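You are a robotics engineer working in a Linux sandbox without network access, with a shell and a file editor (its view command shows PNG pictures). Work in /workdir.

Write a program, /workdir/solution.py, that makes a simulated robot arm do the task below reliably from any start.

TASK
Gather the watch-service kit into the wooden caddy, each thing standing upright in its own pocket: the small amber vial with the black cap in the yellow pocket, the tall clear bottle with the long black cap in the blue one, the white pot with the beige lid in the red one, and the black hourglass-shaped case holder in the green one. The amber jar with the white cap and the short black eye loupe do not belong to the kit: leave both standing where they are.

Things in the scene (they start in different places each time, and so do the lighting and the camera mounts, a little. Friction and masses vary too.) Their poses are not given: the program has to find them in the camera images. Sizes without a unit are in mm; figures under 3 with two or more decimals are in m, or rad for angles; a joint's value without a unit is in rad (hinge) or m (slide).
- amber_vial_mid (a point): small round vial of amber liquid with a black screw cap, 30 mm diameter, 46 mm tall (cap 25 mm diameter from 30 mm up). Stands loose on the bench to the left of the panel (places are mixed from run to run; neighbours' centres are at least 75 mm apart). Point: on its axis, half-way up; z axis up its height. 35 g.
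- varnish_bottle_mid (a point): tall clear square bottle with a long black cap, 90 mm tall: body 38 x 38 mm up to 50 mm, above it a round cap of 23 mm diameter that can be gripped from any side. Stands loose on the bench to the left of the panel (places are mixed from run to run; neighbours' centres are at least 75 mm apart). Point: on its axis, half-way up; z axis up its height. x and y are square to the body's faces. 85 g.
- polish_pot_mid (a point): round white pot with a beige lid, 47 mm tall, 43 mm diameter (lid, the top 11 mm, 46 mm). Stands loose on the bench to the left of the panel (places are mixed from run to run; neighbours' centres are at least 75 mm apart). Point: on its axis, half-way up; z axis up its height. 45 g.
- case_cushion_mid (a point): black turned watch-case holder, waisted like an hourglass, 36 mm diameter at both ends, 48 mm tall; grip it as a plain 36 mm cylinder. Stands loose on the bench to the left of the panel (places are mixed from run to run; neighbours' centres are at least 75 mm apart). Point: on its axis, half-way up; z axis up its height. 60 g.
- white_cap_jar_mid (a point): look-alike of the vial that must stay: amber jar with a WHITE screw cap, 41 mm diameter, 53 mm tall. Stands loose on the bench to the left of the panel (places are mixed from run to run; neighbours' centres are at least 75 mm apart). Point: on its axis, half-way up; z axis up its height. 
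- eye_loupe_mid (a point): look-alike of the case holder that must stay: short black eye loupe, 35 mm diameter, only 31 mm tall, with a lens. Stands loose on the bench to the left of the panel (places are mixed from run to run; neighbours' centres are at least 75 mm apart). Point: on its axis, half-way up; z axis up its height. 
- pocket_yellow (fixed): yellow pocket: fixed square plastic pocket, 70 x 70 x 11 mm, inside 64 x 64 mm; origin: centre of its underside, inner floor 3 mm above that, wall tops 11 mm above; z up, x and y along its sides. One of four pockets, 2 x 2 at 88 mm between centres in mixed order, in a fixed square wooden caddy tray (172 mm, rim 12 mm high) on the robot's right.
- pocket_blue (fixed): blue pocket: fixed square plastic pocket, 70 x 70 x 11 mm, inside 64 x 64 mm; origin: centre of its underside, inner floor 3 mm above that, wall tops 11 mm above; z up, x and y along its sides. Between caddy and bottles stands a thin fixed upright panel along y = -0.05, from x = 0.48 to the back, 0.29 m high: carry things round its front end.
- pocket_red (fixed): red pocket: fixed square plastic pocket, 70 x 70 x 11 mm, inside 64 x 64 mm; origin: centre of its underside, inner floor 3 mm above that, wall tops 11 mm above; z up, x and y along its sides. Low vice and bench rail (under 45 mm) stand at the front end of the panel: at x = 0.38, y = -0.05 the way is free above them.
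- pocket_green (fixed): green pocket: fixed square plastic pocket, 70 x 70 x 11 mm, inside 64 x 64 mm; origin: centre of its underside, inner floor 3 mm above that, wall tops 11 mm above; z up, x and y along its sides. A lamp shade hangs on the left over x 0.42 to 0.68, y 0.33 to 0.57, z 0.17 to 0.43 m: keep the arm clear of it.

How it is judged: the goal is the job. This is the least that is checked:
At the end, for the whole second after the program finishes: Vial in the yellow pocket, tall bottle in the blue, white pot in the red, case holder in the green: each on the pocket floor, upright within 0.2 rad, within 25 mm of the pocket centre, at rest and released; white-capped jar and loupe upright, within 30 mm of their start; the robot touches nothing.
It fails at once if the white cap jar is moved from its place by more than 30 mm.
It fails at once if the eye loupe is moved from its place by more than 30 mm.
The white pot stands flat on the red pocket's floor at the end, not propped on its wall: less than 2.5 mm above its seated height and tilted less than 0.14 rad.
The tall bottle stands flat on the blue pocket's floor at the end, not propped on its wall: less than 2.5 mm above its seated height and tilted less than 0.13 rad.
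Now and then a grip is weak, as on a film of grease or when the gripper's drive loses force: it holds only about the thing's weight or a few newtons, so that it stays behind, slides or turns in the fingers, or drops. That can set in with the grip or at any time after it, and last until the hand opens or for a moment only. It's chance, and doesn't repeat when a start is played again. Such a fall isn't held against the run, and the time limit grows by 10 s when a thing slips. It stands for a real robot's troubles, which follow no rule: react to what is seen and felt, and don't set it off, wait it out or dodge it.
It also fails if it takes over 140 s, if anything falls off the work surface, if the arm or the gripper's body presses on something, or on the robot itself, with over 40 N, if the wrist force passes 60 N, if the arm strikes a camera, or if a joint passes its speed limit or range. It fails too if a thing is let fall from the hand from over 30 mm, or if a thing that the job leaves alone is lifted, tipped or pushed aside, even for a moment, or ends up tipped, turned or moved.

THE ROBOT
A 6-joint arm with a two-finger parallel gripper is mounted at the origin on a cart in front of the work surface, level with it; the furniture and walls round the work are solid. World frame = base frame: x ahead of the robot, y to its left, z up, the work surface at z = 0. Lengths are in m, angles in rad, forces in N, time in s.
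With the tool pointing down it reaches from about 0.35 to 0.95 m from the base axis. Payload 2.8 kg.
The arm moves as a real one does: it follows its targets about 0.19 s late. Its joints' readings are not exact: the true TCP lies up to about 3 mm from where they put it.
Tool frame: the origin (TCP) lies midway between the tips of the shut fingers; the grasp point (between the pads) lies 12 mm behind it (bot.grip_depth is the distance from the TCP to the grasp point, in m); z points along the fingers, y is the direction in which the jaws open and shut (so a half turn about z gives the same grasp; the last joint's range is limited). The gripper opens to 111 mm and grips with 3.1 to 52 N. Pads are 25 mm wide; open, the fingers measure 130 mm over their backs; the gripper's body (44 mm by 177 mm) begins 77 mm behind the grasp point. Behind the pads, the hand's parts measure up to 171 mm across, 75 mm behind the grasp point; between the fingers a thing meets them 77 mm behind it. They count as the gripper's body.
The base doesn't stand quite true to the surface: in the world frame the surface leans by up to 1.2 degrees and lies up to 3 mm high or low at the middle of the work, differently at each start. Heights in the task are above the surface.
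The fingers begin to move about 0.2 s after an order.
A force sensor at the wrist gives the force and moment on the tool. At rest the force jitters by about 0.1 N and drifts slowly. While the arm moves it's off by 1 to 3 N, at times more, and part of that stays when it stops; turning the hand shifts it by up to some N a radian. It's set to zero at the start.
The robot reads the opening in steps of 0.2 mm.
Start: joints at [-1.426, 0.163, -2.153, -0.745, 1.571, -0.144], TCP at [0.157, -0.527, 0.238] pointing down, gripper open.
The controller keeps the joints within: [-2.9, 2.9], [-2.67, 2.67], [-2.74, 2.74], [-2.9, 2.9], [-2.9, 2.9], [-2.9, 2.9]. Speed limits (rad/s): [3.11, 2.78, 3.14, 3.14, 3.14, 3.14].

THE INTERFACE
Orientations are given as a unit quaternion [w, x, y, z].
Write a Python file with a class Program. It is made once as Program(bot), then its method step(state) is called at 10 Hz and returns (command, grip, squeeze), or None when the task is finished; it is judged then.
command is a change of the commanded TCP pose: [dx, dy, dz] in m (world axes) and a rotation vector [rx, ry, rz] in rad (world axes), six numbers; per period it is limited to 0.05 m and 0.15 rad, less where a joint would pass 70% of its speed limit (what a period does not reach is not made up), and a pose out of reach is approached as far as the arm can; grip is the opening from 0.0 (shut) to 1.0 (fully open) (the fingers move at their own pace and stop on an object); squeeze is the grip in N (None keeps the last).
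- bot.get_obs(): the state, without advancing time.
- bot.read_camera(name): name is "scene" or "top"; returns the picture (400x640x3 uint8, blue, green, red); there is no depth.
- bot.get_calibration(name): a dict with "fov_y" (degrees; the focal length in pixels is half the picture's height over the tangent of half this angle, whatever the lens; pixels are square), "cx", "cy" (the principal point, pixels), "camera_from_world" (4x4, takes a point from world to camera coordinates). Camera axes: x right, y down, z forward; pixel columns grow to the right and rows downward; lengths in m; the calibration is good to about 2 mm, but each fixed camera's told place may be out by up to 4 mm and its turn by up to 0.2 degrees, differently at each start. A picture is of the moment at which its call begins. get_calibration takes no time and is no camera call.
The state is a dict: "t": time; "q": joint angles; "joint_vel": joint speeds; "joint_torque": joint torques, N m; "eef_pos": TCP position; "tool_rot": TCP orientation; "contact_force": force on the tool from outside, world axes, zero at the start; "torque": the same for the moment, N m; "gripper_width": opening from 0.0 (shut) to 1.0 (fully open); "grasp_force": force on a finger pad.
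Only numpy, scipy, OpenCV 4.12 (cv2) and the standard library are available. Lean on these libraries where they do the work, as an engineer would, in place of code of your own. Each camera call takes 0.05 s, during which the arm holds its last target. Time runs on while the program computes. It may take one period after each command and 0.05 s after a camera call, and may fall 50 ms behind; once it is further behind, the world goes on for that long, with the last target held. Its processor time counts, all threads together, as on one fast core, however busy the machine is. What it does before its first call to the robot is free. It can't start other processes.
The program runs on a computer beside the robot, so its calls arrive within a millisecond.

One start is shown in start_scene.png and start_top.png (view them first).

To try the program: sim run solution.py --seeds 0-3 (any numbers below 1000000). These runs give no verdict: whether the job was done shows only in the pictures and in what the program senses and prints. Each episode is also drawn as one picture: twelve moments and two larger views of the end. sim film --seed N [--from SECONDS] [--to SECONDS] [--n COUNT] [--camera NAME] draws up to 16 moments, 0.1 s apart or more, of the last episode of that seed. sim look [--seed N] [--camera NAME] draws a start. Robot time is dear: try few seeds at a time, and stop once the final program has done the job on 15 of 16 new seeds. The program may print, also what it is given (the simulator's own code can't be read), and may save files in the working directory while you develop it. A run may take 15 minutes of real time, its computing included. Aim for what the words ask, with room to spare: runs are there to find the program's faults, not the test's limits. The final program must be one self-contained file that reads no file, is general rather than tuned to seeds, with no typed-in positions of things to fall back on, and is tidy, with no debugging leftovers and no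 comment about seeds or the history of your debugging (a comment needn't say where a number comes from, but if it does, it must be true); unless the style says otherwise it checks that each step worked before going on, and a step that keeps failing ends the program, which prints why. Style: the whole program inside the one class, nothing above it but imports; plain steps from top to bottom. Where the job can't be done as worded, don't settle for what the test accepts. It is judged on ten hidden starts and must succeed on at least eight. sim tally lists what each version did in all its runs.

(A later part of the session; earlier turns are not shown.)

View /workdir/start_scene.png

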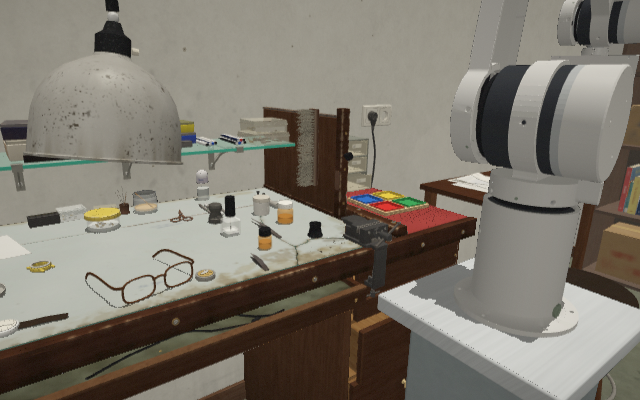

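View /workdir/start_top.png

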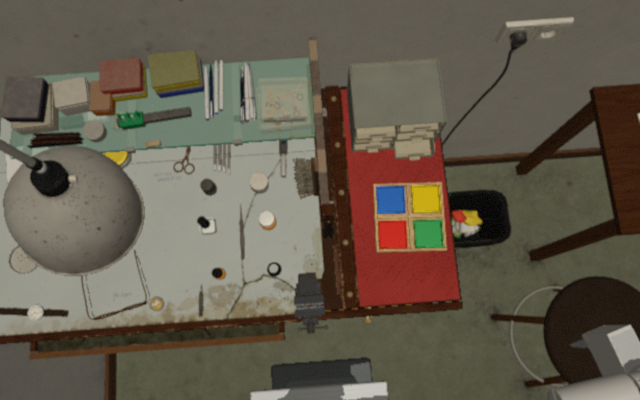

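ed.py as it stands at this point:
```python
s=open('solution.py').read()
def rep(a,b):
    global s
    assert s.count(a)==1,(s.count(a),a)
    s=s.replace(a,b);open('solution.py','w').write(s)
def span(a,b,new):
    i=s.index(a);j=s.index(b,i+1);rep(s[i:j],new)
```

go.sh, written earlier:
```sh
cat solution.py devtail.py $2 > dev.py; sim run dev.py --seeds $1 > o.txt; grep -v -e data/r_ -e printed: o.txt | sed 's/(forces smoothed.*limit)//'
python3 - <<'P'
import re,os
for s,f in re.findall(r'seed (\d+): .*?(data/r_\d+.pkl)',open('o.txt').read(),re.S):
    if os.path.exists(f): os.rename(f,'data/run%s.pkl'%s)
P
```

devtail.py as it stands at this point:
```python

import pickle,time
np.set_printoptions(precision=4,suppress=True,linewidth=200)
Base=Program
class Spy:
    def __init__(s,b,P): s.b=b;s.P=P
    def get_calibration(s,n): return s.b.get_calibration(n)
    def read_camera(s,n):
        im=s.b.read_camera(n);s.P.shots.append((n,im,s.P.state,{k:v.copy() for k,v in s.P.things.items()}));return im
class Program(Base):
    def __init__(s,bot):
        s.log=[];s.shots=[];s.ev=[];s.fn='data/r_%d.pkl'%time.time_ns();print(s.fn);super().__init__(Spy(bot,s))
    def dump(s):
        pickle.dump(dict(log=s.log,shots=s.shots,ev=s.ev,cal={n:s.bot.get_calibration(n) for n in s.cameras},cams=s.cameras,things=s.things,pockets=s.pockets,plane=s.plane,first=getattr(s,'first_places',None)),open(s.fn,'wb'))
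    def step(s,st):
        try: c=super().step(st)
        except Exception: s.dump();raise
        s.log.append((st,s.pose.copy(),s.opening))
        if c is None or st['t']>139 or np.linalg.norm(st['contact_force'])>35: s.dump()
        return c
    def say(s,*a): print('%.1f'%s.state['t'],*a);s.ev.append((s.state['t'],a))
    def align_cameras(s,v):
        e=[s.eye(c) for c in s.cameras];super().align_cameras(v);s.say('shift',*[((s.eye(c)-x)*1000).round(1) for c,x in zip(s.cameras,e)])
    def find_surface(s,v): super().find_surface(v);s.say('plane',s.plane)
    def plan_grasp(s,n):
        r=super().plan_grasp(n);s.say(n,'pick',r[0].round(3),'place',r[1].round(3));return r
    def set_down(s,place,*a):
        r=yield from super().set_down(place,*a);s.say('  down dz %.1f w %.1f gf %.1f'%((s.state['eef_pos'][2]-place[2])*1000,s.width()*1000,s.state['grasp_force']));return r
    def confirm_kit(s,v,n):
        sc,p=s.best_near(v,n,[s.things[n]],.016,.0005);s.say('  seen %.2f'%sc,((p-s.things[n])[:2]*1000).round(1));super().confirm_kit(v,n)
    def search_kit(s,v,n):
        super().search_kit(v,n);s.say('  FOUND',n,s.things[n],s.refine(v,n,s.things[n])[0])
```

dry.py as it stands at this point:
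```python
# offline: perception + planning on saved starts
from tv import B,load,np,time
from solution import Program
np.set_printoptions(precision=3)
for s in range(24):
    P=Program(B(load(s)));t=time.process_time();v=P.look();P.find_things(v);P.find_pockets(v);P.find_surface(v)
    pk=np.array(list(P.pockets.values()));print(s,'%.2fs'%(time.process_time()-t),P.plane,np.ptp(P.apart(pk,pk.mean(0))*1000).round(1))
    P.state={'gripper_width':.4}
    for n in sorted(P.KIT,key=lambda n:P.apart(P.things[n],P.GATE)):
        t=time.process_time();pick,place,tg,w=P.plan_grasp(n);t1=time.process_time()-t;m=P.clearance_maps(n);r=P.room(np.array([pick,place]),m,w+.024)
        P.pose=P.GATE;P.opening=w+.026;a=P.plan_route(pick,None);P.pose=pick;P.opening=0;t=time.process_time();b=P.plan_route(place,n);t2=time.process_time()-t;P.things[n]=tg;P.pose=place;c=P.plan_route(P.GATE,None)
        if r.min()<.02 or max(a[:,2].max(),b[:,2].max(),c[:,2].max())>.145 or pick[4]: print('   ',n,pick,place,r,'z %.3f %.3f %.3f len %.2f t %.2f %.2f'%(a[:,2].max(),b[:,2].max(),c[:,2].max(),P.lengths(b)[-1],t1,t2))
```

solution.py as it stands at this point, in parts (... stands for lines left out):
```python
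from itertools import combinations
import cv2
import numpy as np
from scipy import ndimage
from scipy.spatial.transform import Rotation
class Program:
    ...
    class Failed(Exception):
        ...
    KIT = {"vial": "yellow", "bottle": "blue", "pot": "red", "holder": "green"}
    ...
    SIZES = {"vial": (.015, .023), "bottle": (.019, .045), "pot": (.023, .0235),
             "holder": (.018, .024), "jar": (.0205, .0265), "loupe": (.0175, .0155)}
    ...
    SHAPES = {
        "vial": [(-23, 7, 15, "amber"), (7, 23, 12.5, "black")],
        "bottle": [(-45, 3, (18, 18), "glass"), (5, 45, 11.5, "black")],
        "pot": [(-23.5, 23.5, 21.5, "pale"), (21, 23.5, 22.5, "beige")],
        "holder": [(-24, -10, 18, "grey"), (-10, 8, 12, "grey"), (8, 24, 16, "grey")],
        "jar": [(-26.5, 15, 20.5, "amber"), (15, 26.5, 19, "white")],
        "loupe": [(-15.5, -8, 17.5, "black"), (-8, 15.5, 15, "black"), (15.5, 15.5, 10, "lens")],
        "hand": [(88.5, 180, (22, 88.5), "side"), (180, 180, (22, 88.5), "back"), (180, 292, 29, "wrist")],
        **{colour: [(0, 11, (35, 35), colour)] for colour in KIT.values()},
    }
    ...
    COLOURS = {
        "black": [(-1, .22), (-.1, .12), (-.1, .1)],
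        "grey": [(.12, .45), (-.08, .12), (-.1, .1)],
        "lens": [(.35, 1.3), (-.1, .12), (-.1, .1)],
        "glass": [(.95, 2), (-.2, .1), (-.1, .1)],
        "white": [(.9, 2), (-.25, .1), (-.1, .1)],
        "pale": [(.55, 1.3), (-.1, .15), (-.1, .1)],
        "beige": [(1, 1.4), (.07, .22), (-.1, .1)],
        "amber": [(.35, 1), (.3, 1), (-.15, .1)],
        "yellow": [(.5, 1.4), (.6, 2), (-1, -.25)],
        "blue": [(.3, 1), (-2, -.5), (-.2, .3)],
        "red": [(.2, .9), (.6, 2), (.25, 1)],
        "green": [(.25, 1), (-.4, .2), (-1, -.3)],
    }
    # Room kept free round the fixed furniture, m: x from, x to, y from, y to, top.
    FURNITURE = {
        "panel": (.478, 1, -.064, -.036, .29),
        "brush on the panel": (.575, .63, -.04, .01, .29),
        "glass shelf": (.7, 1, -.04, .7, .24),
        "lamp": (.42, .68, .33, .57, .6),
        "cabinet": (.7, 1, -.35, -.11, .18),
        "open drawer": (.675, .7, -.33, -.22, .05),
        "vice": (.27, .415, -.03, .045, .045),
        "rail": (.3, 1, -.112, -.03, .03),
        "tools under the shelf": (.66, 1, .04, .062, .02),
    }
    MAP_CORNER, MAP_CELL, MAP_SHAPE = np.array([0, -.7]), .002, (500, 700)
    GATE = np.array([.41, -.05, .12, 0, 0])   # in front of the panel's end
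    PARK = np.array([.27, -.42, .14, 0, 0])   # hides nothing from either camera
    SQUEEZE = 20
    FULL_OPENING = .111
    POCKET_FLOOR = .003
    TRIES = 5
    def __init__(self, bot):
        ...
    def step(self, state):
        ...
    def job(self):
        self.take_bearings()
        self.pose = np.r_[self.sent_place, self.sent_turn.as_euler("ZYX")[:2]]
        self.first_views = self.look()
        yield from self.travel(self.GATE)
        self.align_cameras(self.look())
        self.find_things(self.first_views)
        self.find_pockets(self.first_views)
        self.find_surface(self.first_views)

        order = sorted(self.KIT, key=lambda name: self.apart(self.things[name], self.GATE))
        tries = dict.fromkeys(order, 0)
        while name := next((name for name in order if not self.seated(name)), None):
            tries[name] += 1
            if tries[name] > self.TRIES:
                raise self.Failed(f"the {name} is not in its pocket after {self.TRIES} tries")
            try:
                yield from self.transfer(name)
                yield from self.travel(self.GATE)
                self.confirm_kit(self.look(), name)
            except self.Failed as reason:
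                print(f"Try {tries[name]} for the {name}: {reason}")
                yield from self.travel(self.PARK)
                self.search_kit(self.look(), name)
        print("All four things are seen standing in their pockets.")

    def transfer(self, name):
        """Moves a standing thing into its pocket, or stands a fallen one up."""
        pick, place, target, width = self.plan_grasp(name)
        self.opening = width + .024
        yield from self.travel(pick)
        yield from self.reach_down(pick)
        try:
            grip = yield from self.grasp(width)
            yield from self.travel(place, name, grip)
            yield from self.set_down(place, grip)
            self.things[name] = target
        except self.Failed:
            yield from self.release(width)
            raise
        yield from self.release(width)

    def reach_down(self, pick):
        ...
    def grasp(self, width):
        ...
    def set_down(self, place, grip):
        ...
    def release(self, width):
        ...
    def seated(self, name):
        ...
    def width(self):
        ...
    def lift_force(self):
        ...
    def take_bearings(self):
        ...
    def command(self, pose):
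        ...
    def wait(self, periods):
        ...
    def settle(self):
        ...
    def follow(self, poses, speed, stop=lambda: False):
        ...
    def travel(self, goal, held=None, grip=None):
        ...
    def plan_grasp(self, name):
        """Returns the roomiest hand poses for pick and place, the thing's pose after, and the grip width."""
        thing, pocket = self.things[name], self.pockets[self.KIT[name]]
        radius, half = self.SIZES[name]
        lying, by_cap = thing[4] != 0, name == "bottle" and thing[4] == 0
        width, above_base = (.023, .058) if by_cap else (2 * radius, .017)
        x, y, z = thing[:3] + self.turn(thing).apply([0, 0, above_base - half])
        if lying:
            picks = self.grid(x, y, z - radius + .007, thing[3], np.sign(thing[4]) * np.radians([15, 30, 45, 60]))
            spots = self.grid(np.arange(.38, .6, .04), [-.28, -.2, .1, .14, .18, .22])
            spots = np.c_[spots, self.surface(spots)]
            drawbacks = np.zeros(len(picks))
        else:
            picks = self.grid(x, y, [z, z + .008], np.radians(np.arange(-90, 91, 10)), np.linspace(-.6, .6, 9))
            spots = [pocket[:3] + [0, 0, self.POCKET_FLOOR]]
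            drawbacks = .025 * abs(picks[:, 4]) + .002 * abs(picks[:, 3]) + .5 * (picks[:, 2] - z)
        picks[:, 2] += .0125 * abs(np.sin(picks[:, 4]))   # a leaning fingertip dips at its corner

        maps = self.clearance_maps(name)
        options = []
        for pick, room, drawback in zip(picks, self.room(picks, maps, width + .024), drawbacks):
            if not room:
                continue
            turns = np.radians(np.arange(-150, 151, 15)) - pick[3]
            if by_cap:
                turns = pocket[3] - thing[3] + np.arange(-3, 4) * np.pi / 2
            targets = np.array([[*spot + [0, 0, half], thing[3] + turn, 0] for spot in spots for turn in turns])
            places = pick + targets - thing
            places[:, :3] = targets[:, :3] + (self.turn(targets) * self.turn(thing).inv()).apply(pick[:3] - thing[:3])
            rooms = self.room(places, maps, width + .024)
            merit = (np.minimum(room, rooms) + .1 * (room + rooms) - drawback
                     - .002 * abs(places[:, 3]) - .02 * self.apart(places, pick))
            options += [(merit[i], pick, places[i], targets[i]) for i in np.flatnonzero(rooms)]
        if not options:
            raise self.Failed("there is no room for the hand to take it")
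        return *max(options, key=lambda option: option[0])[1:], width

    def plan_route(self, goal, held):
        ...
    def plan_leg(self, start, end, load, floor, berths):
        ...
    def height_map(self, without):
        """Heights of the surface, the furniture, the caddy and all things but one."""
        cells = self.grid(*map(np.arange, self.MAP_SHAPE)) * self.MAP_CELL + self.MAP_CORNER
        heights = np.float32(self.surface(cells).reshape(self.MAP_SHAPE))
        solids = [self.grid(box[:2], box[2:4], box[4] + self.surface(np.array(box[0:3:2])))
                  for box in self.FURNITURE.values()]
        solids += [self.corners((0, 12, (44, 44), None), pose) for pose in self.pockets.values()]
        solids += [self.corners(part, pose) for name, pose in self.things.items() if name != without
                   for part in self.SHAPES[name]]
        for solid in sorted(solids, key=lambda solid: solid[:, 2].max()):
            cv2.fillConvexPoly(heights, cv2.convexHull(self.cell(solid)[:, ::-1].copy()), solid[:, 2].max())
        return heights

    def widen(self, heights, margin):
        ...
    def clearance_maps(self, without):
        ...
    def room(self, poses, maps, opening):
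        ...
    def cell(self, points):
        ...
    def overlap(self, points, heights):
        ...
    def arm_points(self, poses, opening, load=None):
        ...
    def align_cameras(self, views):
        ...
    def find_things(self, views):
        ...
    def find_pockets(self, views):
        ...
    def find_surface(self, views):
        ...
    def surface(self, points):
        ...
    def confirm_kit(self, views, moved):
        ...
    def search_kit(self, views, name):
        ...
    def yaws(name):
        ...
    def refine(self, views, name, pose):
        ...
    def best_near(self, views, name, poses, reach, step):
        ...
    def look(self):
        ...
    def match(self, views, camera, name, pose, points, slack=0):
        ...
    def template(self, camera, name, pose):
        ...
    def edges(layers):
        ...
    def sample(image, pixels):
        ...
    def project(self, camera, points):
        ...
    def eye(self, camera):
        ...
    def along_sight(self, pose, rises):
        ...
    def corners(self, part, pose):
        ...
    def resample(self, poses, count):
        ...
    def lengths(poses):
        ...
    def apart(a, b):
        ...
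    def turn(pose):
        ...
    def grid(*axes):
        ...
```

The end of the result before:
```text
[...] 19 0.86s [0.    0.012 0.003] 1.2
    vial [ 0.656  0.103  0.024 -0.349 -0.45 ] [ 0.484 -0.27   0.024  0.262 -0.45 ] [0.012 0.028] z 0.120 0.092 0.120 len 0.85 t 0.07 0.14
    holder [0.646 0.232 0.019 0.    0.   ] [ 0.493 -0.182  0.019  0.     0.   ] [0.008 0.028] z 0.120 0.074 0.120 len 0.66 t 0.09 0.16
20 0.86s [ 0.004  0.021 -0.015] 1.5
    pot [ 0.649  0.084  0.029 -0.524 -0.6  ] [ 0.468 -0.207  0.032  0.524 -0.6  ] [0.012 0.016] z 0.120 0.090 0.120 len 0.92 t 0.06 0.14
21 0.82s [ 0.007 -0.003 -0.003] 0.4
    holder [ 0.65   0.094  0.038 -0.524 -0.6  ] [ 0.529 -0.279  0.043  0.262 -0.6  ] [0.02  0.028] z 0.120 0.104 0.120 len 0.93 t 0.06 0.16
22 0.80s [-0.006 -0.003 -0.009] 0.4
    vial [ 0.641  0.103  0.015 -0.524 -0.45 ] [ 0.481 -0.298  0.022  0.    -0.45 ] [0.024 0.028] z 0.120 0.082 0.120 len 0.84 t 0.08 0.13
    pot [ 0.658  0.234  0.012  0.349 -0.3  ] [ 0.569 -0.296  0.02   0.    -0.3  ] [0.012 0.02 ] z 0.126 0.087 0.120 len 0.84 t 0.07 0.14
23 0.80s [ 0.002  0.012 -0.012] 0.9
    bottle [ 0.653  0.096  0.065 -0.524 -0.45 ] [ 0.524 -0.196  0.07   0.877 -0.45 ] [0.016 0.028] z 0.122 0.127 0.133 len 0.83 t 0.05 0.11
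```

```bash
cd /workdir; python3 - <<'E'
from ed import rep,span
rep('        "lamp": (.42, .68, .33, .57, .6),\n','')
rep('    MAP_CORNER, MAP','    LAMP = (0, 600, 128, None), np.array([.55, .45, 0, 0, 0])\n    MAP_CORNER, MAP')
rep('        solids += [self.corners((0, 12','        solids += [self.corners(*self.LAMP)]\n        solids += [self.corners((0, 12')
rep('np.linspace(-.6, .6, 9)','np.linspace(-.75, .75, 11)')
rep('np.arange(-90, 91, 10))','np.arange(-88, 89, 8))')
rep('''            merit = (np.minimum(room, rooms) + .1 * (room + rooms) - drawback
                     - .002 * abs(places[:, 3]) - .02 * self.apart(places, pick))
            options += [(merit[i], pick, places[i], targets[i]) for i in np.flatnonzero(rooms)]
''','''            efforts = drawback + .002 * abs(places[:, 3]) + .02 * self.apart(places, pick)
            options += [(efforts[i] + .0004 / room + .0004 / rooms[i], pick, places[i], targets[i], width)
                        for i in np.flatnonzero(rooms)]
''')
rep('''        if not options:
            raise self.Failed("there is no room for the hand to take it")
        return *max(options, key=lambda option: option[0])[1:], width
''','''        return min(options, key=lambda option: option[0], default=None)
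''')
rep('"""Returns the roomiest hand poses for pick and place, the thing\'s pose after, and the grip width."""','"""The roomiest grasp, if any: its cost, the hand at pick and at place, the thing after, the grip width."""')
rep('''        pick, place, target, width = self.plan_grasp(name)
''','''        plan = self.plan_grasp(name)
        if not plan:
            raise self.Failed("there is no room for the hand to take it")
        _, pick, place, target, width = plan
''')
rep('order = sorted(self.KIT, key=lambda name: self.apart(self.things[name], self.GATE))','order = self.plan_order()')
rep('    def plan_grasp','''    def plan_order(self):
        """Nearest first, but before or after the tall bottle if that leaves the hand more room."""
        on_bench = self.things["bottle"]
        in_pocket = self.pockets["blue"] + [0, 0, self.SIZES["bottle"][1] + self.POCKET_FLOOR, 0, 0]
        ranks = dict.fromkeys(self.KIT, 0)
        for name in self.KIT.keys() - {"bottle"}:
            costs = []
            for pose in (in_pocket, on_bench):
                self.things["bottle"] = pose
                plan = self.plan_grasp(name)
                costs.append(plan[0] if plan else 1)
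            ranks[name] = np.digitize(costs[1] - costs[0], [-.005, .005]) - 1
        return sorted(ranks, key=lambda name: (ranks[name], self.apart(self.things[name], self.GATE)))

    def plan_grasp''')
E
sed -i 's/sorted(P.KIT.*GATE)):/P.plan_order():/; s/pick,place,tg,w=/_,pick,place,tg,w=/; s/ or pick\[4\]:/:/' dry.py; sed -i "s/s.say(n,'pick',r\[0\].round(3),'place',r\[1\].round(3))/r and s.say(n,'cost %.3f'%r[0],r[1].round(3),r[2].round(3))/; s/    def plan_grasp(s,n):/    def plan_order(s):\n        s.say=lambda *a:0;r=super().plan_order();del s.say;return r\n&/" devtail.py; OMP_NUM_THREADS=1 python3 dry.py | cut -c1-170 | grep -B1 '^ '
```

```bash
cd /workdir; time bash go.sh 0-1
```

```text
0 0.83s [0.001 0.009 0.006] 0.8
    holder [ 0.659  0.092  0.035 -0.419 -0.6  ] [ 0.51  -0.289  0.034  0.262 -0.6  ] [0.012 0.028] z 0.123 0.095 0.120 len 0.85 t 0.06 0.15
--
2 0.81s [-0.005  0.     0.015] 1.1
    pot [ 0.661  0.099  0.019 -0.279 -0.45 ] [ 0.563 -0.21   0.017  0.    -0.45 ] [0.008 0.028] z 0.125 0.104 0.120 len 0.84 t 0.07 0.13
    bottle [ 0.658  0.227  0.058  0.14  -0.15 ] [ 0.556 -0.298  0.053 -0.63  -0.15 ] [0.02  0.028] z 0.120 0.186 0.120 len 0.85 t 0.09 0.12
3 0.83s [-0.001  0.015  0.   ] 0.2
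    holder [ 0.649  0.083  0.025 -0.698 -0.6  ] [ 0.445 -0.21   0.025  0.524 -0.6  ] [0.016 0.028] z 0.123 0.096 0.120 len 1.00 t 0.06 0.15
    vial [0.649 0.237 0.018 0.    0.   ] [ 0.535 -0.296  0.019  0.     0.   ] [0.016 0.028] z 0.120 0.081 0.120 len 0.74 t 0.10 0.13
--
6 0.81s [ 0.006 -0.012 -0.003] 1.1
    pot [ 0.636  0.241  0.02  -0.279  0.   ] [ 0.588 -0.294  0.026  0.785  0.   ] [0.016 0.028] z 0.120 0.090 0.120 len 0.79 t 0.10 0.14
7 0.82s [-0.002  0.003  0.015] 1.7
    bottle [ 0.654  0.084  0.067 -0.698 -0.75 ] [ 0.6   -0.285  0.064  0.843 -0.75 ] [0.016 0.028] z 0.124 0.123 0.127 len 1.05 t 0.06 0.12
--
12 0.85s [ 0.003  0.012 -0.015] 0.6
    vial [ 0.639  0.239  0.018 -0.14   0.   ] [ 0.557 -0.194  0.026  0.     0.   ] [0.016 0.028] z 0.120 0.087 0.120 len 0.69 t 0.11 0.14
--
19 0.86s [0.    0.012 0.003] 1.2
    vial [ 0.656  0.103  0.024 -0.419 -0.45 ] [ 0.484 -0.27   0.024  0.262 -0.45 ] [0.016 0.028] z 0.120 0.092 0.120 len 0.85 t 0.08 0.13
20 0.84s [ 0.004  0.021 -0.015] 1.5
    pot [ 0.649  0.084  0.029 -0.559 -0.6  ] [ 0.468 -0.207  0.032  1.309 -0.6  ] [0.012 0.02 ] z 0.120 0.090 0.120 len 0.94 t 0.07 0.13
21 0.81s [ 0.007 -0.003 -0.003] 0.4
    holder [ 0.65   0.094  0.029 -0.559 -0.45 ] [ 0.529 -0.279  0.033  0.    -0.45 ] [0.016 0.028] z 0.120 0.096 0.120 len 0.82 t 0.07 0.16
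22 0.83s [-0.006 -0.003 -0.009] 0.4
    pot [ 0.658  0.234  0.012  0.279 -0.3  ] [ 0.569 -0.296  0.02   0.785 -0.3  ] [0.016 0.028] z 0.120 0.087 0.120 len 0.85 t 0.09 0.14
23 0.82s [ 0.002  0.012 -0.012] 0.9
    bottle [ 0.653  0.096  0.067 -0.559 -0.6  ] [ 0.524 -0.196  0.072  0.842 -0.6  ] [0.016 0.028] z 0.124 0.127 0.135 len 0.87 t 0.07 0.12
```

```text
seed 0: ran (68.78 s, 3.27 s of it while the program computed)
  peaks : {'wrist_N': 18.97, 'joint_speed': 0.39}
    3.9 shift [-4.7 -1.2 -1. ] [ 2.2  4.  -3.3]
    3.9 plane [-0.002  0.003  0.012]
    3.9 vial cost 0.037 [ 0.546  0.096  0.016 -0.279  0.   ] [ 0.594 -0.301  0.015  0.     0.   ]
    17.1   down dz -0.5 w 28.3 gf 20.0
    20.3   seen 1.53 [ 1.5 -3. ]
    20.3 holder cost 0.068 [ 0.655  0.091  0.022 -0.559 -0.45 ] [ 0.506 -0.291  0.02   0.    -0.45 ]
    33.5   down dz 0.4 w 32.5 gf 20.1
    36.8   seen 1.71 [ 0. -1.]
    36.8 bottle cost 0.041 [0.448 0.246 0.059 0.838 0.   ] [ 0.604 -0.213  0.057 -0.503  0.   ]
    49.3   down dz -1.1 w 22.6 gf 20.0
    52.6   seen 1.20 [-1.5  0. ]
    52.6 pot cost 0.041 [0.648 0.218 0.018 0.    0.   ] [ 0.517 -0.202  0.016  0.524  0.   ]
    64.6   down dz 0.9 w 44.2 gf 20.0
    67.4   seen 1.75 [ 1.5 -3. ]
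    All four things are seen standing in their pockets.
seed 1: ran (79.39 s, 5.79 s of it while the program computed)
  peaks : {'wrist_N': 39.16, 'joint_speed': 0.49}
    3.9 shift [ 0.7 -5.6  0.2] [-1.1 -1.1 -0.8]
    3.9 plane [-0.0035 -0.018   0.003 ]
    3.9 holder cost 0.035 [ 0.538  0.082  0.014 -0.559  0.   ] [ 0.58  -0.189  0.015  0.     0.   ]
    17.0   down dz 13.8 w 31.4 gf 20.8
    19.9   seen 1.71 [ 5. -1.]
    19.9 vial cost 0.039 [0.435 0.216 0.016 0.    0.   ] [ 0.501 -0.286  0.016  0.     0.   ]
    Try 1 for the vial: the fingers did not open
    29.4   FOUND vial [0.435  0.219  0.0216 0.     0.    ] 1.6576624
    29.4 vial cost 0.039 [0.435 0.219 0.016 0.    0.   ] [ 0.501 -0.286  0.016  0.     0.   ]
    42.9   down dz 0.9 w 28.3 gf 20.0
    45.8   seen 1.55 [ 3.5 -2. ]
    45.8 bottle cost 0.060 [ 0.644  0.079  0.06  -0.698 -0.6  ] [ 0.589 -0.277  0.063  1.243 -0.6  ]
    59.8   down dz -0.6 w 22.6 gf 20.0
    63.5   seen 1.28 [ 2.5 -0.5]
    63.5 pot cost 0.040 [ 0.543  0.244  0.014 -1.117  0.   ] [ 0.492 -0.198  0.017  0.     0.   ]
    75.4   down dz 1.8 w 44.4 gf 20.0
    78.0   seen 1.73 [ 5. -2.]
    All four things are seen standing in their pockets.
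seed 0 drawn, picture: /workdir/pics/film_27_0.png
seed 1 drawn, picture: /workdir/pics/film_27_1.png
2 run

real	1m13.909s
user	0m0.054s
sys	0m0.004s
```

View /workdir/pics/film_27_1.png

```bash
cd /workdir; cat > lg.py <<'E'
import pickle,sys,numpy as np
np.set_printoptions(precision=1,suppress=True,linewidth=200,floatmode='fixed')
d=pickle.load(open(f'data/run{sys.argv[1]}.pkl','rb'))
for st,p,o in [l for l in d['log'] if float(sys.argv[2])<=l[0]['t']<=float(sys.argv[3])][::int(sys.argv[4]) if len(sys.argv)>4 else 1]:
    print('%.1f'%st['t'],st['eef_pos']*1000,'cz %.1f'%(p[2]*1000),'F',st['contact_force'],'o %.0f w %.1f gf %.1f'%(o*1000,st['gripper_width']*111,st['grasp_force']))
E
python3 lg.py 1 7.5 18; echo; python3 lg.py 1 22.3 26; echo; python3 lg.py 0 63 65.5
```

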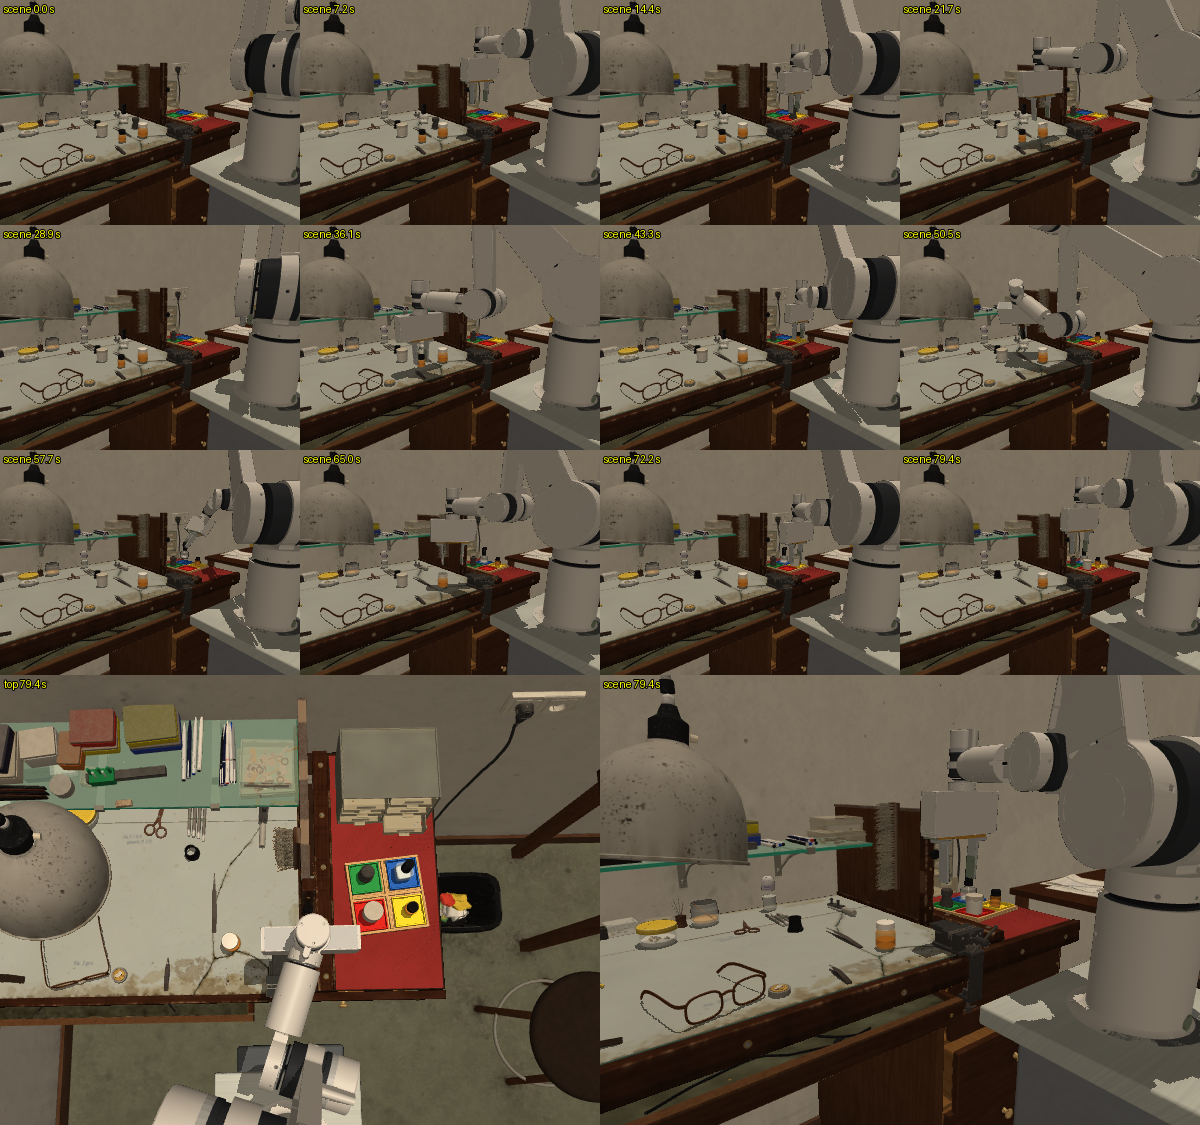

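```text
7.5 [410.0 -50.4 120.6] cz 116.2 F [-0.3  0.1  0.1] o 60 w 70.1 gf 0.0
7.6 [410.2 -49.2 120.6] cz 108.4 F [-0.2  0.3 -0.5] o 60 w 63.0 gf 0.0
7.7 [411.0 -45.6 120.1] cz 96.2 F [ 0.3 -0.2  0.5] o 60 w 60.4 gf 0.0
7.8 [414.5 -38.6 117.1] cz 84.0 F [-0.7  0.7  2.0] o 60 w 60.1 gf 0.0
7.9 [418.4 -27.4 108.8] cz 77.2 F [-0.5 -0.4  1.7] o 60 w 59.9 gf 0.0
8.0 [421.9 -13.1  96.7] cz 75.7 F [-1.3  1.4  1.5] o 60 w 59.9 gf 0.0
8.1 [425.1   3.4  85.0] cz 76.0 F [0.0 0.9 0.2] o 60 w 59.9 gf 0.0
8.2 [429.3  21.2  78.1] cz 75.8 F [ 0.1  2.1 -2.6] o 60 w 59.9 gf 0.0
8.3 [437.7  39.3  78.5] cz 74.3 F [-1.5  2.0  1.3] o 60 w 59.9 gf 0.0
8.4 [446.9  56.7  79.6] cz 71.9 F [ 1.4 -0.1  1.1] o 60 w 59.9 gf 0.0
8.5 [459.0  70.8  79.7] cz 70.3 F [ 0.1  0.7 -0.3] o 60 w 59.9 gf 0.0
8.6 [475.4  79.6  78.4] cz 69.7 F [-0.3  2.4 -1.3] o 60 w 59.9 gf 0.0
8.7 [494.8  83.4  76.5] cz 69.6 F [ 0.2  0.1 -0.8] o 60 w 59.9 gf 0.0
8.8 [513.3  84.0  74.9] cz 69.6 F [ 1.6 -0.3 -0.2] o 60 w 59.9 gf 0.0
8.9 [527.0  84.1  74.1] cz 69.6 F [-0.7 -0.2 -1.4] o 60 w 59.9 gf 0.0
9.0 [534.3  84.2  73.5] cz 69.6 F [ 0.0  0.3 -0.9] o 60 w 59.9 gf 0.0
9.1 [536.8  84.2  72.3] cz 69.6 F [ 0.3 -0.2  0.0] o 60 w 59.9 gf 0.0
9.2 [537.5  84.2  71.5] cz 69.6 F [0.2 0.2 0.6] o 60 w 59.9 gf 0.0
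9.3 [537.7  84.2  71.0] cz 69.6 F [0.2 0.6 0.0] o 60 w 59.9 gf 0.0
9.4 [537.8  84.2  70.7] cz 69.6 F [0.1 0.6 0.2] o 60 w 59.9 gf 0.0
9.5 [537.9  83.7  70.5] cz 69.6 F [-0.0  0.3  0.0] o 60 w 59.9 gf 0.0
9.6 [538.0  82.9  70.4] cz 69.4 F [-0.0  0.7  0.3] o 60 w 59.9 gf 0.0
9.7 [538.1  82.5  70.3] cz 68.4 F [0.3 0.6 0.4] o 60 w 59.9 gf 0.0
9.8 [538.1  82.2  70.1] cz 64.6 F [0.3 0.3 0.6] o 60 w 59.9 gf 0.0
9.9 [537.8  82.1  69.2] cz 57.2 F [-0.0  0.4  0.3] o 60 w 59.9 gf 0.0
10.0 [536.7  81.9  66.1] cz 47.0 F [ 0.1  0.4 -0.1] o 60 w 59.9 gf 0.0
10.1 [537.6  81.9  62.1] cz 36.2 F [0.5 0.4 1.3] o 60 w 59.9 gf 0.0
10.2 [537.7  81.9  54.2] cz 26.1 F [ 0.6 -0.1  1.6] o 60 w 59.9 gf 0.0
10.3 [537.8  81.8  43.9] cz 18.6 F [ 1.9 -0.7  0.4] o 60 w 59.9 gf 0.0
10.4 [537.2  81.9  32.8] cz 14.9 F [ 0.4 -0.2 -0.2] o 60 w 59.9 gf 0.0
10.5 [536.9  81.8  23.5] cz 13.8 F [ 1.3 -0.6 -0.5] o 60 w 59.9 gf 0.0
10.6 [536.9  81.8  17.4] cz 13.6 F [ 1.0  0.3 -0.7] o 60 w 59.9 gf 0.0
10.7 [537.4  81.8  15.0] cz 13.6 F [0.3 0.1 0.2] o 60 w 59.9 gf 0.0
10.8 [538.1  81.9  14.8] cz 13.6 F [-0.1  0.4 -0.1] o 0 w 59.9 gf 0.0
10.9 [538.5  81.9  15.1] cz 13.6 F [0.7 0.5 0.3] o 0 w 59.9 gf 0.0
11.0 [538.6  81.8  15.1] cz 13.6 F [ 0.2  0.2 -0.0] o 0 w 59.9 gf 0.0
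11.1 [538.5  81.8  14.8] cz 13.6 F [0.4 0.5 0.2] o 0 w 52.4 gf 0.0
11.2 [538.3  81.9  14.5] cz 13.6 F [0.3 0.3 0.3] o 0 w 40.7 gf 0.0
11.3 [538.3  81.8  14.4] cz 13.6 F [0.3 0.6 1.3] o 0 w 33.4 gf 20.0
11.4 [538.3  81.8  14.4] cz 13.6 F [0.5 0.4 1.4] o 0 w 33.4 gf 20.0
11.5 [538.3  81.8  14.4] cz 13.6 F [0.5 0.1 1.8] o 0 w 32.5 gf 20.0
11.6 [538.3  81.8  14.4] cz 13.9 F [0.3 0.2 2.0] o 0 w 32.5 gf 20.0
11.8 [538.3  81.7  14.4] cz 15.4 F [0.6 0.3 1.9] o 0 w 32.5 gf 20.0
11.9 [538.3  81.8  14.4] cz 19.8 F [0.5 0.2 1.9] o 0 w 32.5 gf 20.0
12.0 [538.3  81.8  14.3] cz 26.3 F [0.3 0.2 1.8] o 0 w 32.5 gf 20.0
12.1 [539.0  81.8  15.8] cz 31.4 F [ 0.8  0.9 -1.6] o 0 w 32.3 gf 20.0
12.2 [537.3  80.7  20.9] cz 35.4 F [ 0.3  0.9 -0.4] o 0 w 31.8 gf 20.0
12.3 [530.6  78.3  27.9] cz 41.8 F [ 1.0  1.2 -0.4] o 0 w 31.4 gf 20.0
12.4 [518.8  74.8  32.1] cz 51.5 F [ 0.1 -0.4 -1.4] o 0 w 31.2 gf 20.0
12.5 [506.9  70.5  37.0] cz 62.2 F [-0.4  0.3 -1.0] o 0 w 31.2 gf 20.0
12.6 [494.1  66.0  43.5] cz 70.8 F [ 0.8  0.7 -0.0] o 0 w 31.2 gf 20.0
12.7 [482.3  61.3  53.0] cz 75.8 F [0.1 0.9 1.2] o 0 w 31.2 gf 20.0
12.8 [471.7  56.1  63.8] cz 77.6 F [-0.2 -0.2  0.9] o 0 w 31.2 gf 20.0
12.9 [461.3  49.8  71.6] cz 78.0 F [ 1.0  0.3 -0.7] o 0 w 31.2 gf 20.0
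13.0 [452.3  41.7  76.2] cz 78.1 F [0.8 0.7 1.0] o 0 w 31.2 gf 20.0
13.1 [445.2  32.1  78.0] cz 78.1 F [ 0.0  1.7 -0.3] o 0 w 31.2 gf 20.0
13.2 [439.3  21.5  78.2] cz 78.1 F [0.3 2.5 0.6] o 0 w 31.2 gf 20.0
13.3 [434.2  10.4  78.1] cz 78.1 F [ 1.5  1.7 -0.7] o 0 w 31.2 gf 20.0
13.4 [429.4  -0.8  78.0] cz 78.1 F [ 0.4  2.0 -0.4] o 0 w 31.2 gf 20.0
13.5 [424.9 -12.1  78.0] cz 77.9 F [-1.0 -0.6 -0.4] o 0 w 31.2 gf 20.0
13.6 [420.5 -23.5  78.1] cz 77.1 F [-0.0 -0.1 -0.1] o 0 w 31.2 gf 20.0
13.7 [416.7 -35.5  78.3] cz 74.5 F [ 0.5 -0.0 -0.9] o 0 w 31.2 gf 20.0
13.8 [414.1 -48.5  79.1] cz 70.0 F [ 0.7 -0.1 -0.4] o 0 w 31.2 gf 20.0
13.9 [413.3 -63.0  79.9] cz 65.6 F [1.4 0.1 0.0] o 0 w 31.2 gf 20.0
14.0 [410.6 -77.4  77.0] cz 63.1 F [0.4 1.1 0.3] o 0 w 31.2 gf 20.0
14.1 [407.2 -91.7  71.5] cz 61.7 F [ 0.5  0.6 -0.7] o 0 w 31.2 gf 20.0
14.2 [ 406.5 -107.5   67.2] cz 59.1 F [1.5 1.0 1.6] o 0 w 31.2 gf 20.0
14.3 [ 407.0 -124.2   65.2] cz 53.9 F [-0.1  0.2  0.6] o 0 w 31.2 gf 20.0
14.4 [ 408.6 -141.6   64.7] cz 47.6 F [-0.6  0.4  0.8] o 0 w 31.2 gf 20.0
14.5 [ 410.4 -157.7   62.4] cz 43.1 F [-1.3  2.5 -0.8] o 0 w 31.2 gf 20.0
14.6 [ 413.7 -171.5   56.5] cz 41.1 F [-1.1  1.8 -0.6] o 0 w 31.2 gf 20.0
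14.7 [ 419.3 -180.6   48.5] cz 40.7 F [ 0.8  0.4 -1.0] o 0 w 31.2 gf 20.0
14.8 [ 428.7 -187.1   43.1] cz 40.6 F [ 1.1  0.6 -1.7] o 0 w 31.2 gf 20.0
14.9 [ 441.9 -192.3   41.2] cz 40.6 F [ 0.2 -0.6  0.4] o 0 w 31.2 gf 20.0
15.0 [ 458.3 -194.3   41.1] cz 40.6 F [ 0.1 -0.0 -0.2] o 0 w 31.2 gf 20.0
15.1 [ 475.5 -194.8   41.3] cz 40.6 F [0.7 0.1 0.2] o 0 w 31.2 gf 20.0
15.2 [ 493.0 -195.0   41.3] cz 40.6 F [-0.2  0.1 -1.7] o 0 w 31.2 gf 20.0
15.3 [ 510.5 -195.0   41.3] cz 40.6 F [-0.5  1.8 -1.3] o 0 w 31.2 gf 20.0
15.4 [ 527.8 -195.0   41.3] cz 40.6 F [ 1.9 -1.2 -1.4] o 0 w 31.2 gf 20.0
15.5 [ 544.3 -194.9   41.3] cz 40.6 F [ 0.3 -0.4  0.1] o 0 w 31.2 gf 20.0
15.6 [ 558.3 -194.8   41.2] cz 40.6 F [-0.5  0.5 -1.0] o 0 w 31.2 gf 20.0
15.7 [ 568.1 -194.3   40.9] cz 40.6 F [-0.3  0.9 -1.1] o 0 w 31.2 gf 20.0
15.8 [ 574.0 -192.8   40.9] cz 40.6 F [ 0.5  0.8 -2.1] o 0 w 31.2 gf 20.0
15.9 [ 576.9 -191.3   41.0] cz 40.6 F [-0.3 -0.0 -0.8] o 0 w 31.2 gf 20.0
16.0 [ 578.4 -190.1   41.2] cz 40.6 F [ 0.0  0.3 -0.6] o 0 w 31.2 gf 20.0
16.1 [ 579.0 -189.7   41.4] cz 40.5 F [-0.3  0.2 -0.9] o 0 w 31.2 gf 20.0
16.2 [ 579.3 -189.4   41.3] cz 40.1 F [-0.3  0.3 -0.5] o 0 w 31.2 gf 20.0
16.3 [ 579.4 -189.2   41.2] cz 38.5 F [-0.0  0.4 -0.5] o 0 w 31.2 gf 20.0
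16.4 [ 579.4 -189.0   40.9] cz 35.4 F [-0.1  0.2 -0.1] o 0 w 31.2 gf 20.0
16.5 [ 579.1 -188.8   39.6] cz 31.3 F [-0.4  0.4 -0.9] o 0 w 31.2 gf 20.0
16.6 [ 578.1 -188.3   36.6] cz 27.2 F [-0.0  1.0 -1.2] o 0 w 31.2 gf 20.0
16.7 [ 578.6 -188.5   33.7] cz 24.1 F [-0.0  0.4 -0.2] o 0 w 31.2 gf 20.0
16.8 [ 578.9 -188.6   30.0] cz 22.6 F [ 0.4  0.3 -0.7] o 0 w 31.2 gf 20.0
16.9 [ 581.7 -189.8   29.2] cz 29.2 F [-6.9  4.5 31.6] o 0 w 31.4 gf 20.6
17.0 [ 583.4 -190.6   28.9] cz 29.2 F [-9.1  5.3 39.9] o 60 w 31.4 gf 20.8
17.1 [ 583.9 -190.9   29.0] cz 29.2 F [-4.5  2.7 20.2] o 60 w 31.4 gf 20.4
17.2 [ 584.3 -191.0   29.0] cz 29.2 F [-6.2  4.0 28.5] o 60 w 31.4 gf 20.5
17.3 [ 582.4 -190.1   26.8] cz 29.2 F [0.1 0.4 0.4] o 60 w 38.9 gf 0.0
17.4 [ 581.7 -189.8   26.2] cz 29.2 F [ 0.1  0.1 -0.7] o 60 w 50.6 gf 0.0
17.5 [ 581.8 -189.9   27.2] cz 29.2 F [ 0.6  0.4 -0.0] o 60 w 58.8 gf 0.0
17.6 [ 582.4 -190.1   28.9] cz 29.6 F [-0.0  0.6 -0.1] o 60 w 59.9 gf 0.0
17.7 [ 582.7 -190.3   29.9] cz 32.2 F [-0.1  0.5 -0.1] o 60 w 59.9 gf 0.0
17.8 [ 582.7 -190.3   30.3] cz 40.2 F [ 0.0  0.7 -0.2] o 60 w 59.9 gf 0.0
17.9 [ 582.6 -190.3   31.5] cz 53.6 F [ 0.6  0.6 -0.1] o 60 w 59.9 gf 0.0
18.0 [ 582.7 -190.3   36.2] cz 64.7 F [ 0.5  0.5 -0.3] o 60 w 59.9 gf 0.0

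22.3 [434.5 214.1  70.6] cz 69.9 F [0.2 0.4 0.4] o 54 w 53.9 gf 0.0
22.4 [435.0 214.5  70.7] cz 69.9 F [0.5 0.4 0.3] o 54 w 53.9 gf 0.0
22.5 [435.2 214.7  70.7] cz 69.7 F [0.2 0.6 0.4] o 54 w 53.9 gf 0.0
22.6 [435.2 214.9  70.6] cz 68.6 F [-0.1  0.2  0.4] o 54 w 53.9 gf 0.0
22.7 [435.1 215.0  70.4] cz 65.0 F [0.2 0.1 0.2] o 54 w 53.9 gf 0.0
22.8 [434.7 215.0  69.4] cz 57.8 F [0.3 0.9 0.8] o 54 w 53.9 gf 0.0
22.9 [433.8 214.7  66.5] cz 48.1 F [0.3 1.0 0.7] o 54 w 53.9 gf 0.0
23.0 [434.7 215.0  62.8] cz 37.6 F [0.3 0.6 0.1] o 54 w 53.9 gf 0.0
23.1 [434.8 215.1  55.1] cz 27.9 F [ 0.1  0.3 -0.5] o 54 w 53.9 gf 0.0
23.2 [434.7 215.0  45.0] cz 20.7 F [0.3 0.3 0.7] o 54 w 53.9 gf 0.0
23.3 [434.2 214.9  34.5] cz 17.1 F [-1.3  0.2  0.2] o 54 w 53.9 gf 0.0
23.4 [433.6 214.7  25.2] cz 16.0 F [ 0.1  0.5 -0.6] o 54 w 53.9 gf 0.0
23.5 [433.5 214.6  19.1] cz 15.9 F [ 0.2  0.9 -0.5] o 54 w 53.9 gf 0.0
23.6 [434.1 214.8  16.8] cz 15.9 F [-0.3  0.5 -0.2] o 54 w 53.9 gf 0.0
23.7 [434.9 215.1  16.9] cz 15.9 F [ 0.1  0.2 -0.1] o 0 w 53.9 gf 0.0
23.8 [435.6 215.3  17.4] cz 15.9 F [0.3 0.1 0.1] o 0 w 53.9 gf 0.0
23.9 [435.7 215.3  17.5] cz 15.9 F [ 0.7  0.5 -0.1] o 0 w 53.9 gf 0.0
24.0 [435.6 215.3  17.2] cz 15.9 F [ 0.4  0.8 -0.1] o 0 w 46.4 gf 0.0
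24.1 [435.3 215.2  16.6] cz 15.9 F [-0.0  0.7 -0.1] o 0 w 34.7 gf 0.0
24.2 [435.2 215.2  16.5] cz 15.9 F [-0.0  0.3  0.7] o 0 w 28.3 gf 20.0
24.3 [435.2 215.2  16.5] cz 15.9 F [0.1 0.5 0.7] o 0 w 28.3 gf 20.0
24.4 [435.2 215.1  16.5] cz 15.9 F [ 0.2  0.5 -0.0] o 0 w 28.7 gf 2.6
24.5 [435.3 215.2  16.5] cz 16.1 F [0.2 0.4 0.1] o 0 w 28.7 gf 1.1
24.6 [435.3 215.2  16.5] cz 17.8 F [ 0.2  0.5 -0.1] o 0 w 28.7 gf 1.1
24.7 [435.2 215.2  16.5] cz 23.6 F [0.4 0.5 0.3] o 0 w 28.7 gf 1.1
24.8 [435.3 215.2  16.5] cz 35.0 F [-0.0  0.5  0.0] o 0 w 28.7 gf 1.0
24.9 [435.3 215.2  18.3] cz 49.5 F [ 0.3  0.7 -1.3] o 0 w 28.7 gf 1.0
25.0 [436.8 215.6  26.3] cz 63.3 F [ 0.6  0.7 -0.3] o 0 w 28.3 gf 0.9
25.1 [437.6 215.9  39.6] cz 73.9 F [1.9 0.7 0.7] o 0 w 25.2 gf 1.0
25.2 [437.1 213.4  54.1] cz 54.1 F [-0.1  0.1  0.8] o 0 w 11.1 gf 0.0
25.3 [437.9 207.3  67.6] cz 54.1 F [-0.4 -0.5  0.6] o 54 w 1.3 gf 0.0
25.4 [438.4 206.8  68.9] cz 54.1 F [-0.5 -0.7  1.1] o 54 w 0.4 gf 0.0
25.5 [435.1 208.2  57.7] cz 54.1 F [ 0.0 -0.3 -2.4] o 54 w 0.4 gf 0.0
25.6 [434.0 210.0  51.7] cz 54.1 F [ 0.3  0.1 -0.5] o 54 w 8.0 gf 0.0
25.7 [435.1 211.3  51.9] cz 54.1 F [ 0.4 -0.1 -0.3] o 54 w 19.9 gf 0.0
25.8 [435.7 212.0  52.4] cz 54.1 F [0.6 0.7 0.1] o 54 w 32.1 gf 0.0
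25.9 [436.0 212.4  52.7] cz 54.4 F [0.3 0.6 0.3] o 54 w 44.2 gf 0.0

63.1 [ 516.2 -202.1   29.7] cz 23.0 F [-1.3  0.1  0.1] o 0 w 44.2 gf 20.0
63.2 [ 516.2 -202.1   26.4] cz 22.6 F [-0.6  0.1 -0.0] o 0 w 44.2 gf 20.0
63.3 [ 516.2 -202.1   24.0] cz 22.5 F [-0.4 -0.6 -0.9] o 0 w 44.2 gf 20.0
63.4 [ 516.4 -202.2   23.2] cz 22.5 F [-0.5 -0.1 -0.4] o 0 w 44.2 gf 20.0
63.5 [ 516.8 -202.4   23.3] cz 22.4 F [-0.9 -0.2 -0.3] o 0 w 44.2 gf 20.0
63.6 [ 516.9 -202.5   23.4] cz 22.0 F [-0.4 -0.7 -0.6] o 0 w 44.2 gf 20.0
63.7 [ 517.1 -202.6   23.5] cz 21.2 F [-0.6 -0.4 -0.7] o 0 w 44.2 gf 20.0
63.8 [ 517.1 -202.6   23.3] cz 20.2 F [-0.5 -0.7 -0.7] o 0 w 44.2 gf 20.0
63.9 [ 516.9 -202.6   22.4] cz 19.0 F [-0.9 -0.5 -0.9] o 0 w 44.2 gf 20.0
64.0 [ 516.9 -202.5   21.4] cz 17.9 F [-0.8 -0.1 -0.1] o 0 w 44.2 gf 20.0
64.1 [ 516.9 -202.4   20.3] cz 16.7 F [-0.8 -0.0 -0.3] o 0 w 44.2 gf 20.0
64.2 [ 516.9 -202.5   19.3] cz 15.5 F [-0.8  0.0 -0.3] o 0 w 44.2 gf 20.0
64.3 [ 516.9 -202.4   18.1] cz 14.4 F [-1.2 -0.4 -0.4] o 0 w 44.2 gf 20.0
64.4 [ 516.9 -202.5   17.0] cz 13.2 F [-1.0 -0.1  0.2] o 0 w 44.2 gf 20.0
64.5 [ 517.5 -202.8   16.4] cz 16.4 F [-2.6  0.5  9.7] o 0 w 44.2 gf 20.0
64.6 [ 518.4 -203.3   16.4] cz 16.4 F [-3.4  1.6 17.3] o 70 w 44.2 gf 20.0
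64.7 [ 518.6 -203.5   16.5] cz 16.4 F [-2.6  1.0 10.0] o 70 w 44.2 gf 20.0
64.8 [ 518.7 -203.5   16.5] cz 16.4 F [-2.6  1.1  8.3] o 70 w 44.2 gf 20.0
64.9 [ 518.5 -203.4   16.2] cz 16.4 F [-0.4 -0.4  0.7] o 70 w 52.0 gf 0.0
65.0 [ 517.6 -202.9   15.2] cz 16.4 F [-0.6  0.1  0.3] o 70 w 63.7 gf 0.0
65.1 [ 517.1 -202.6   14.8] cz 16.4 F [-0.9 -0.5 -0.1] o 70 w 69.2 gf 0.0
65.2 [ 517.3 -202.7   15.4] cz 16.8 F [-0.6 -0.8  0.1] o 70 w 69.9 gf 0.0
65.3 [ 517.7 -202.9   16.4] cz 19.5 F [-0.7 -0.8 -0.2] o 70 w 70.1 gf 0.0
65.4 [ 517.8 -203.0   17.1] cz 28.3 F [-0.6 -0.1 -0.1] o 70 w 70.1 gf 0.0
65.5 [ 517.8 -203.0   18.4] cz 44.1 F [-0.4 -0.3 -0.3] o 70 w 70.1 gf 0.0
```

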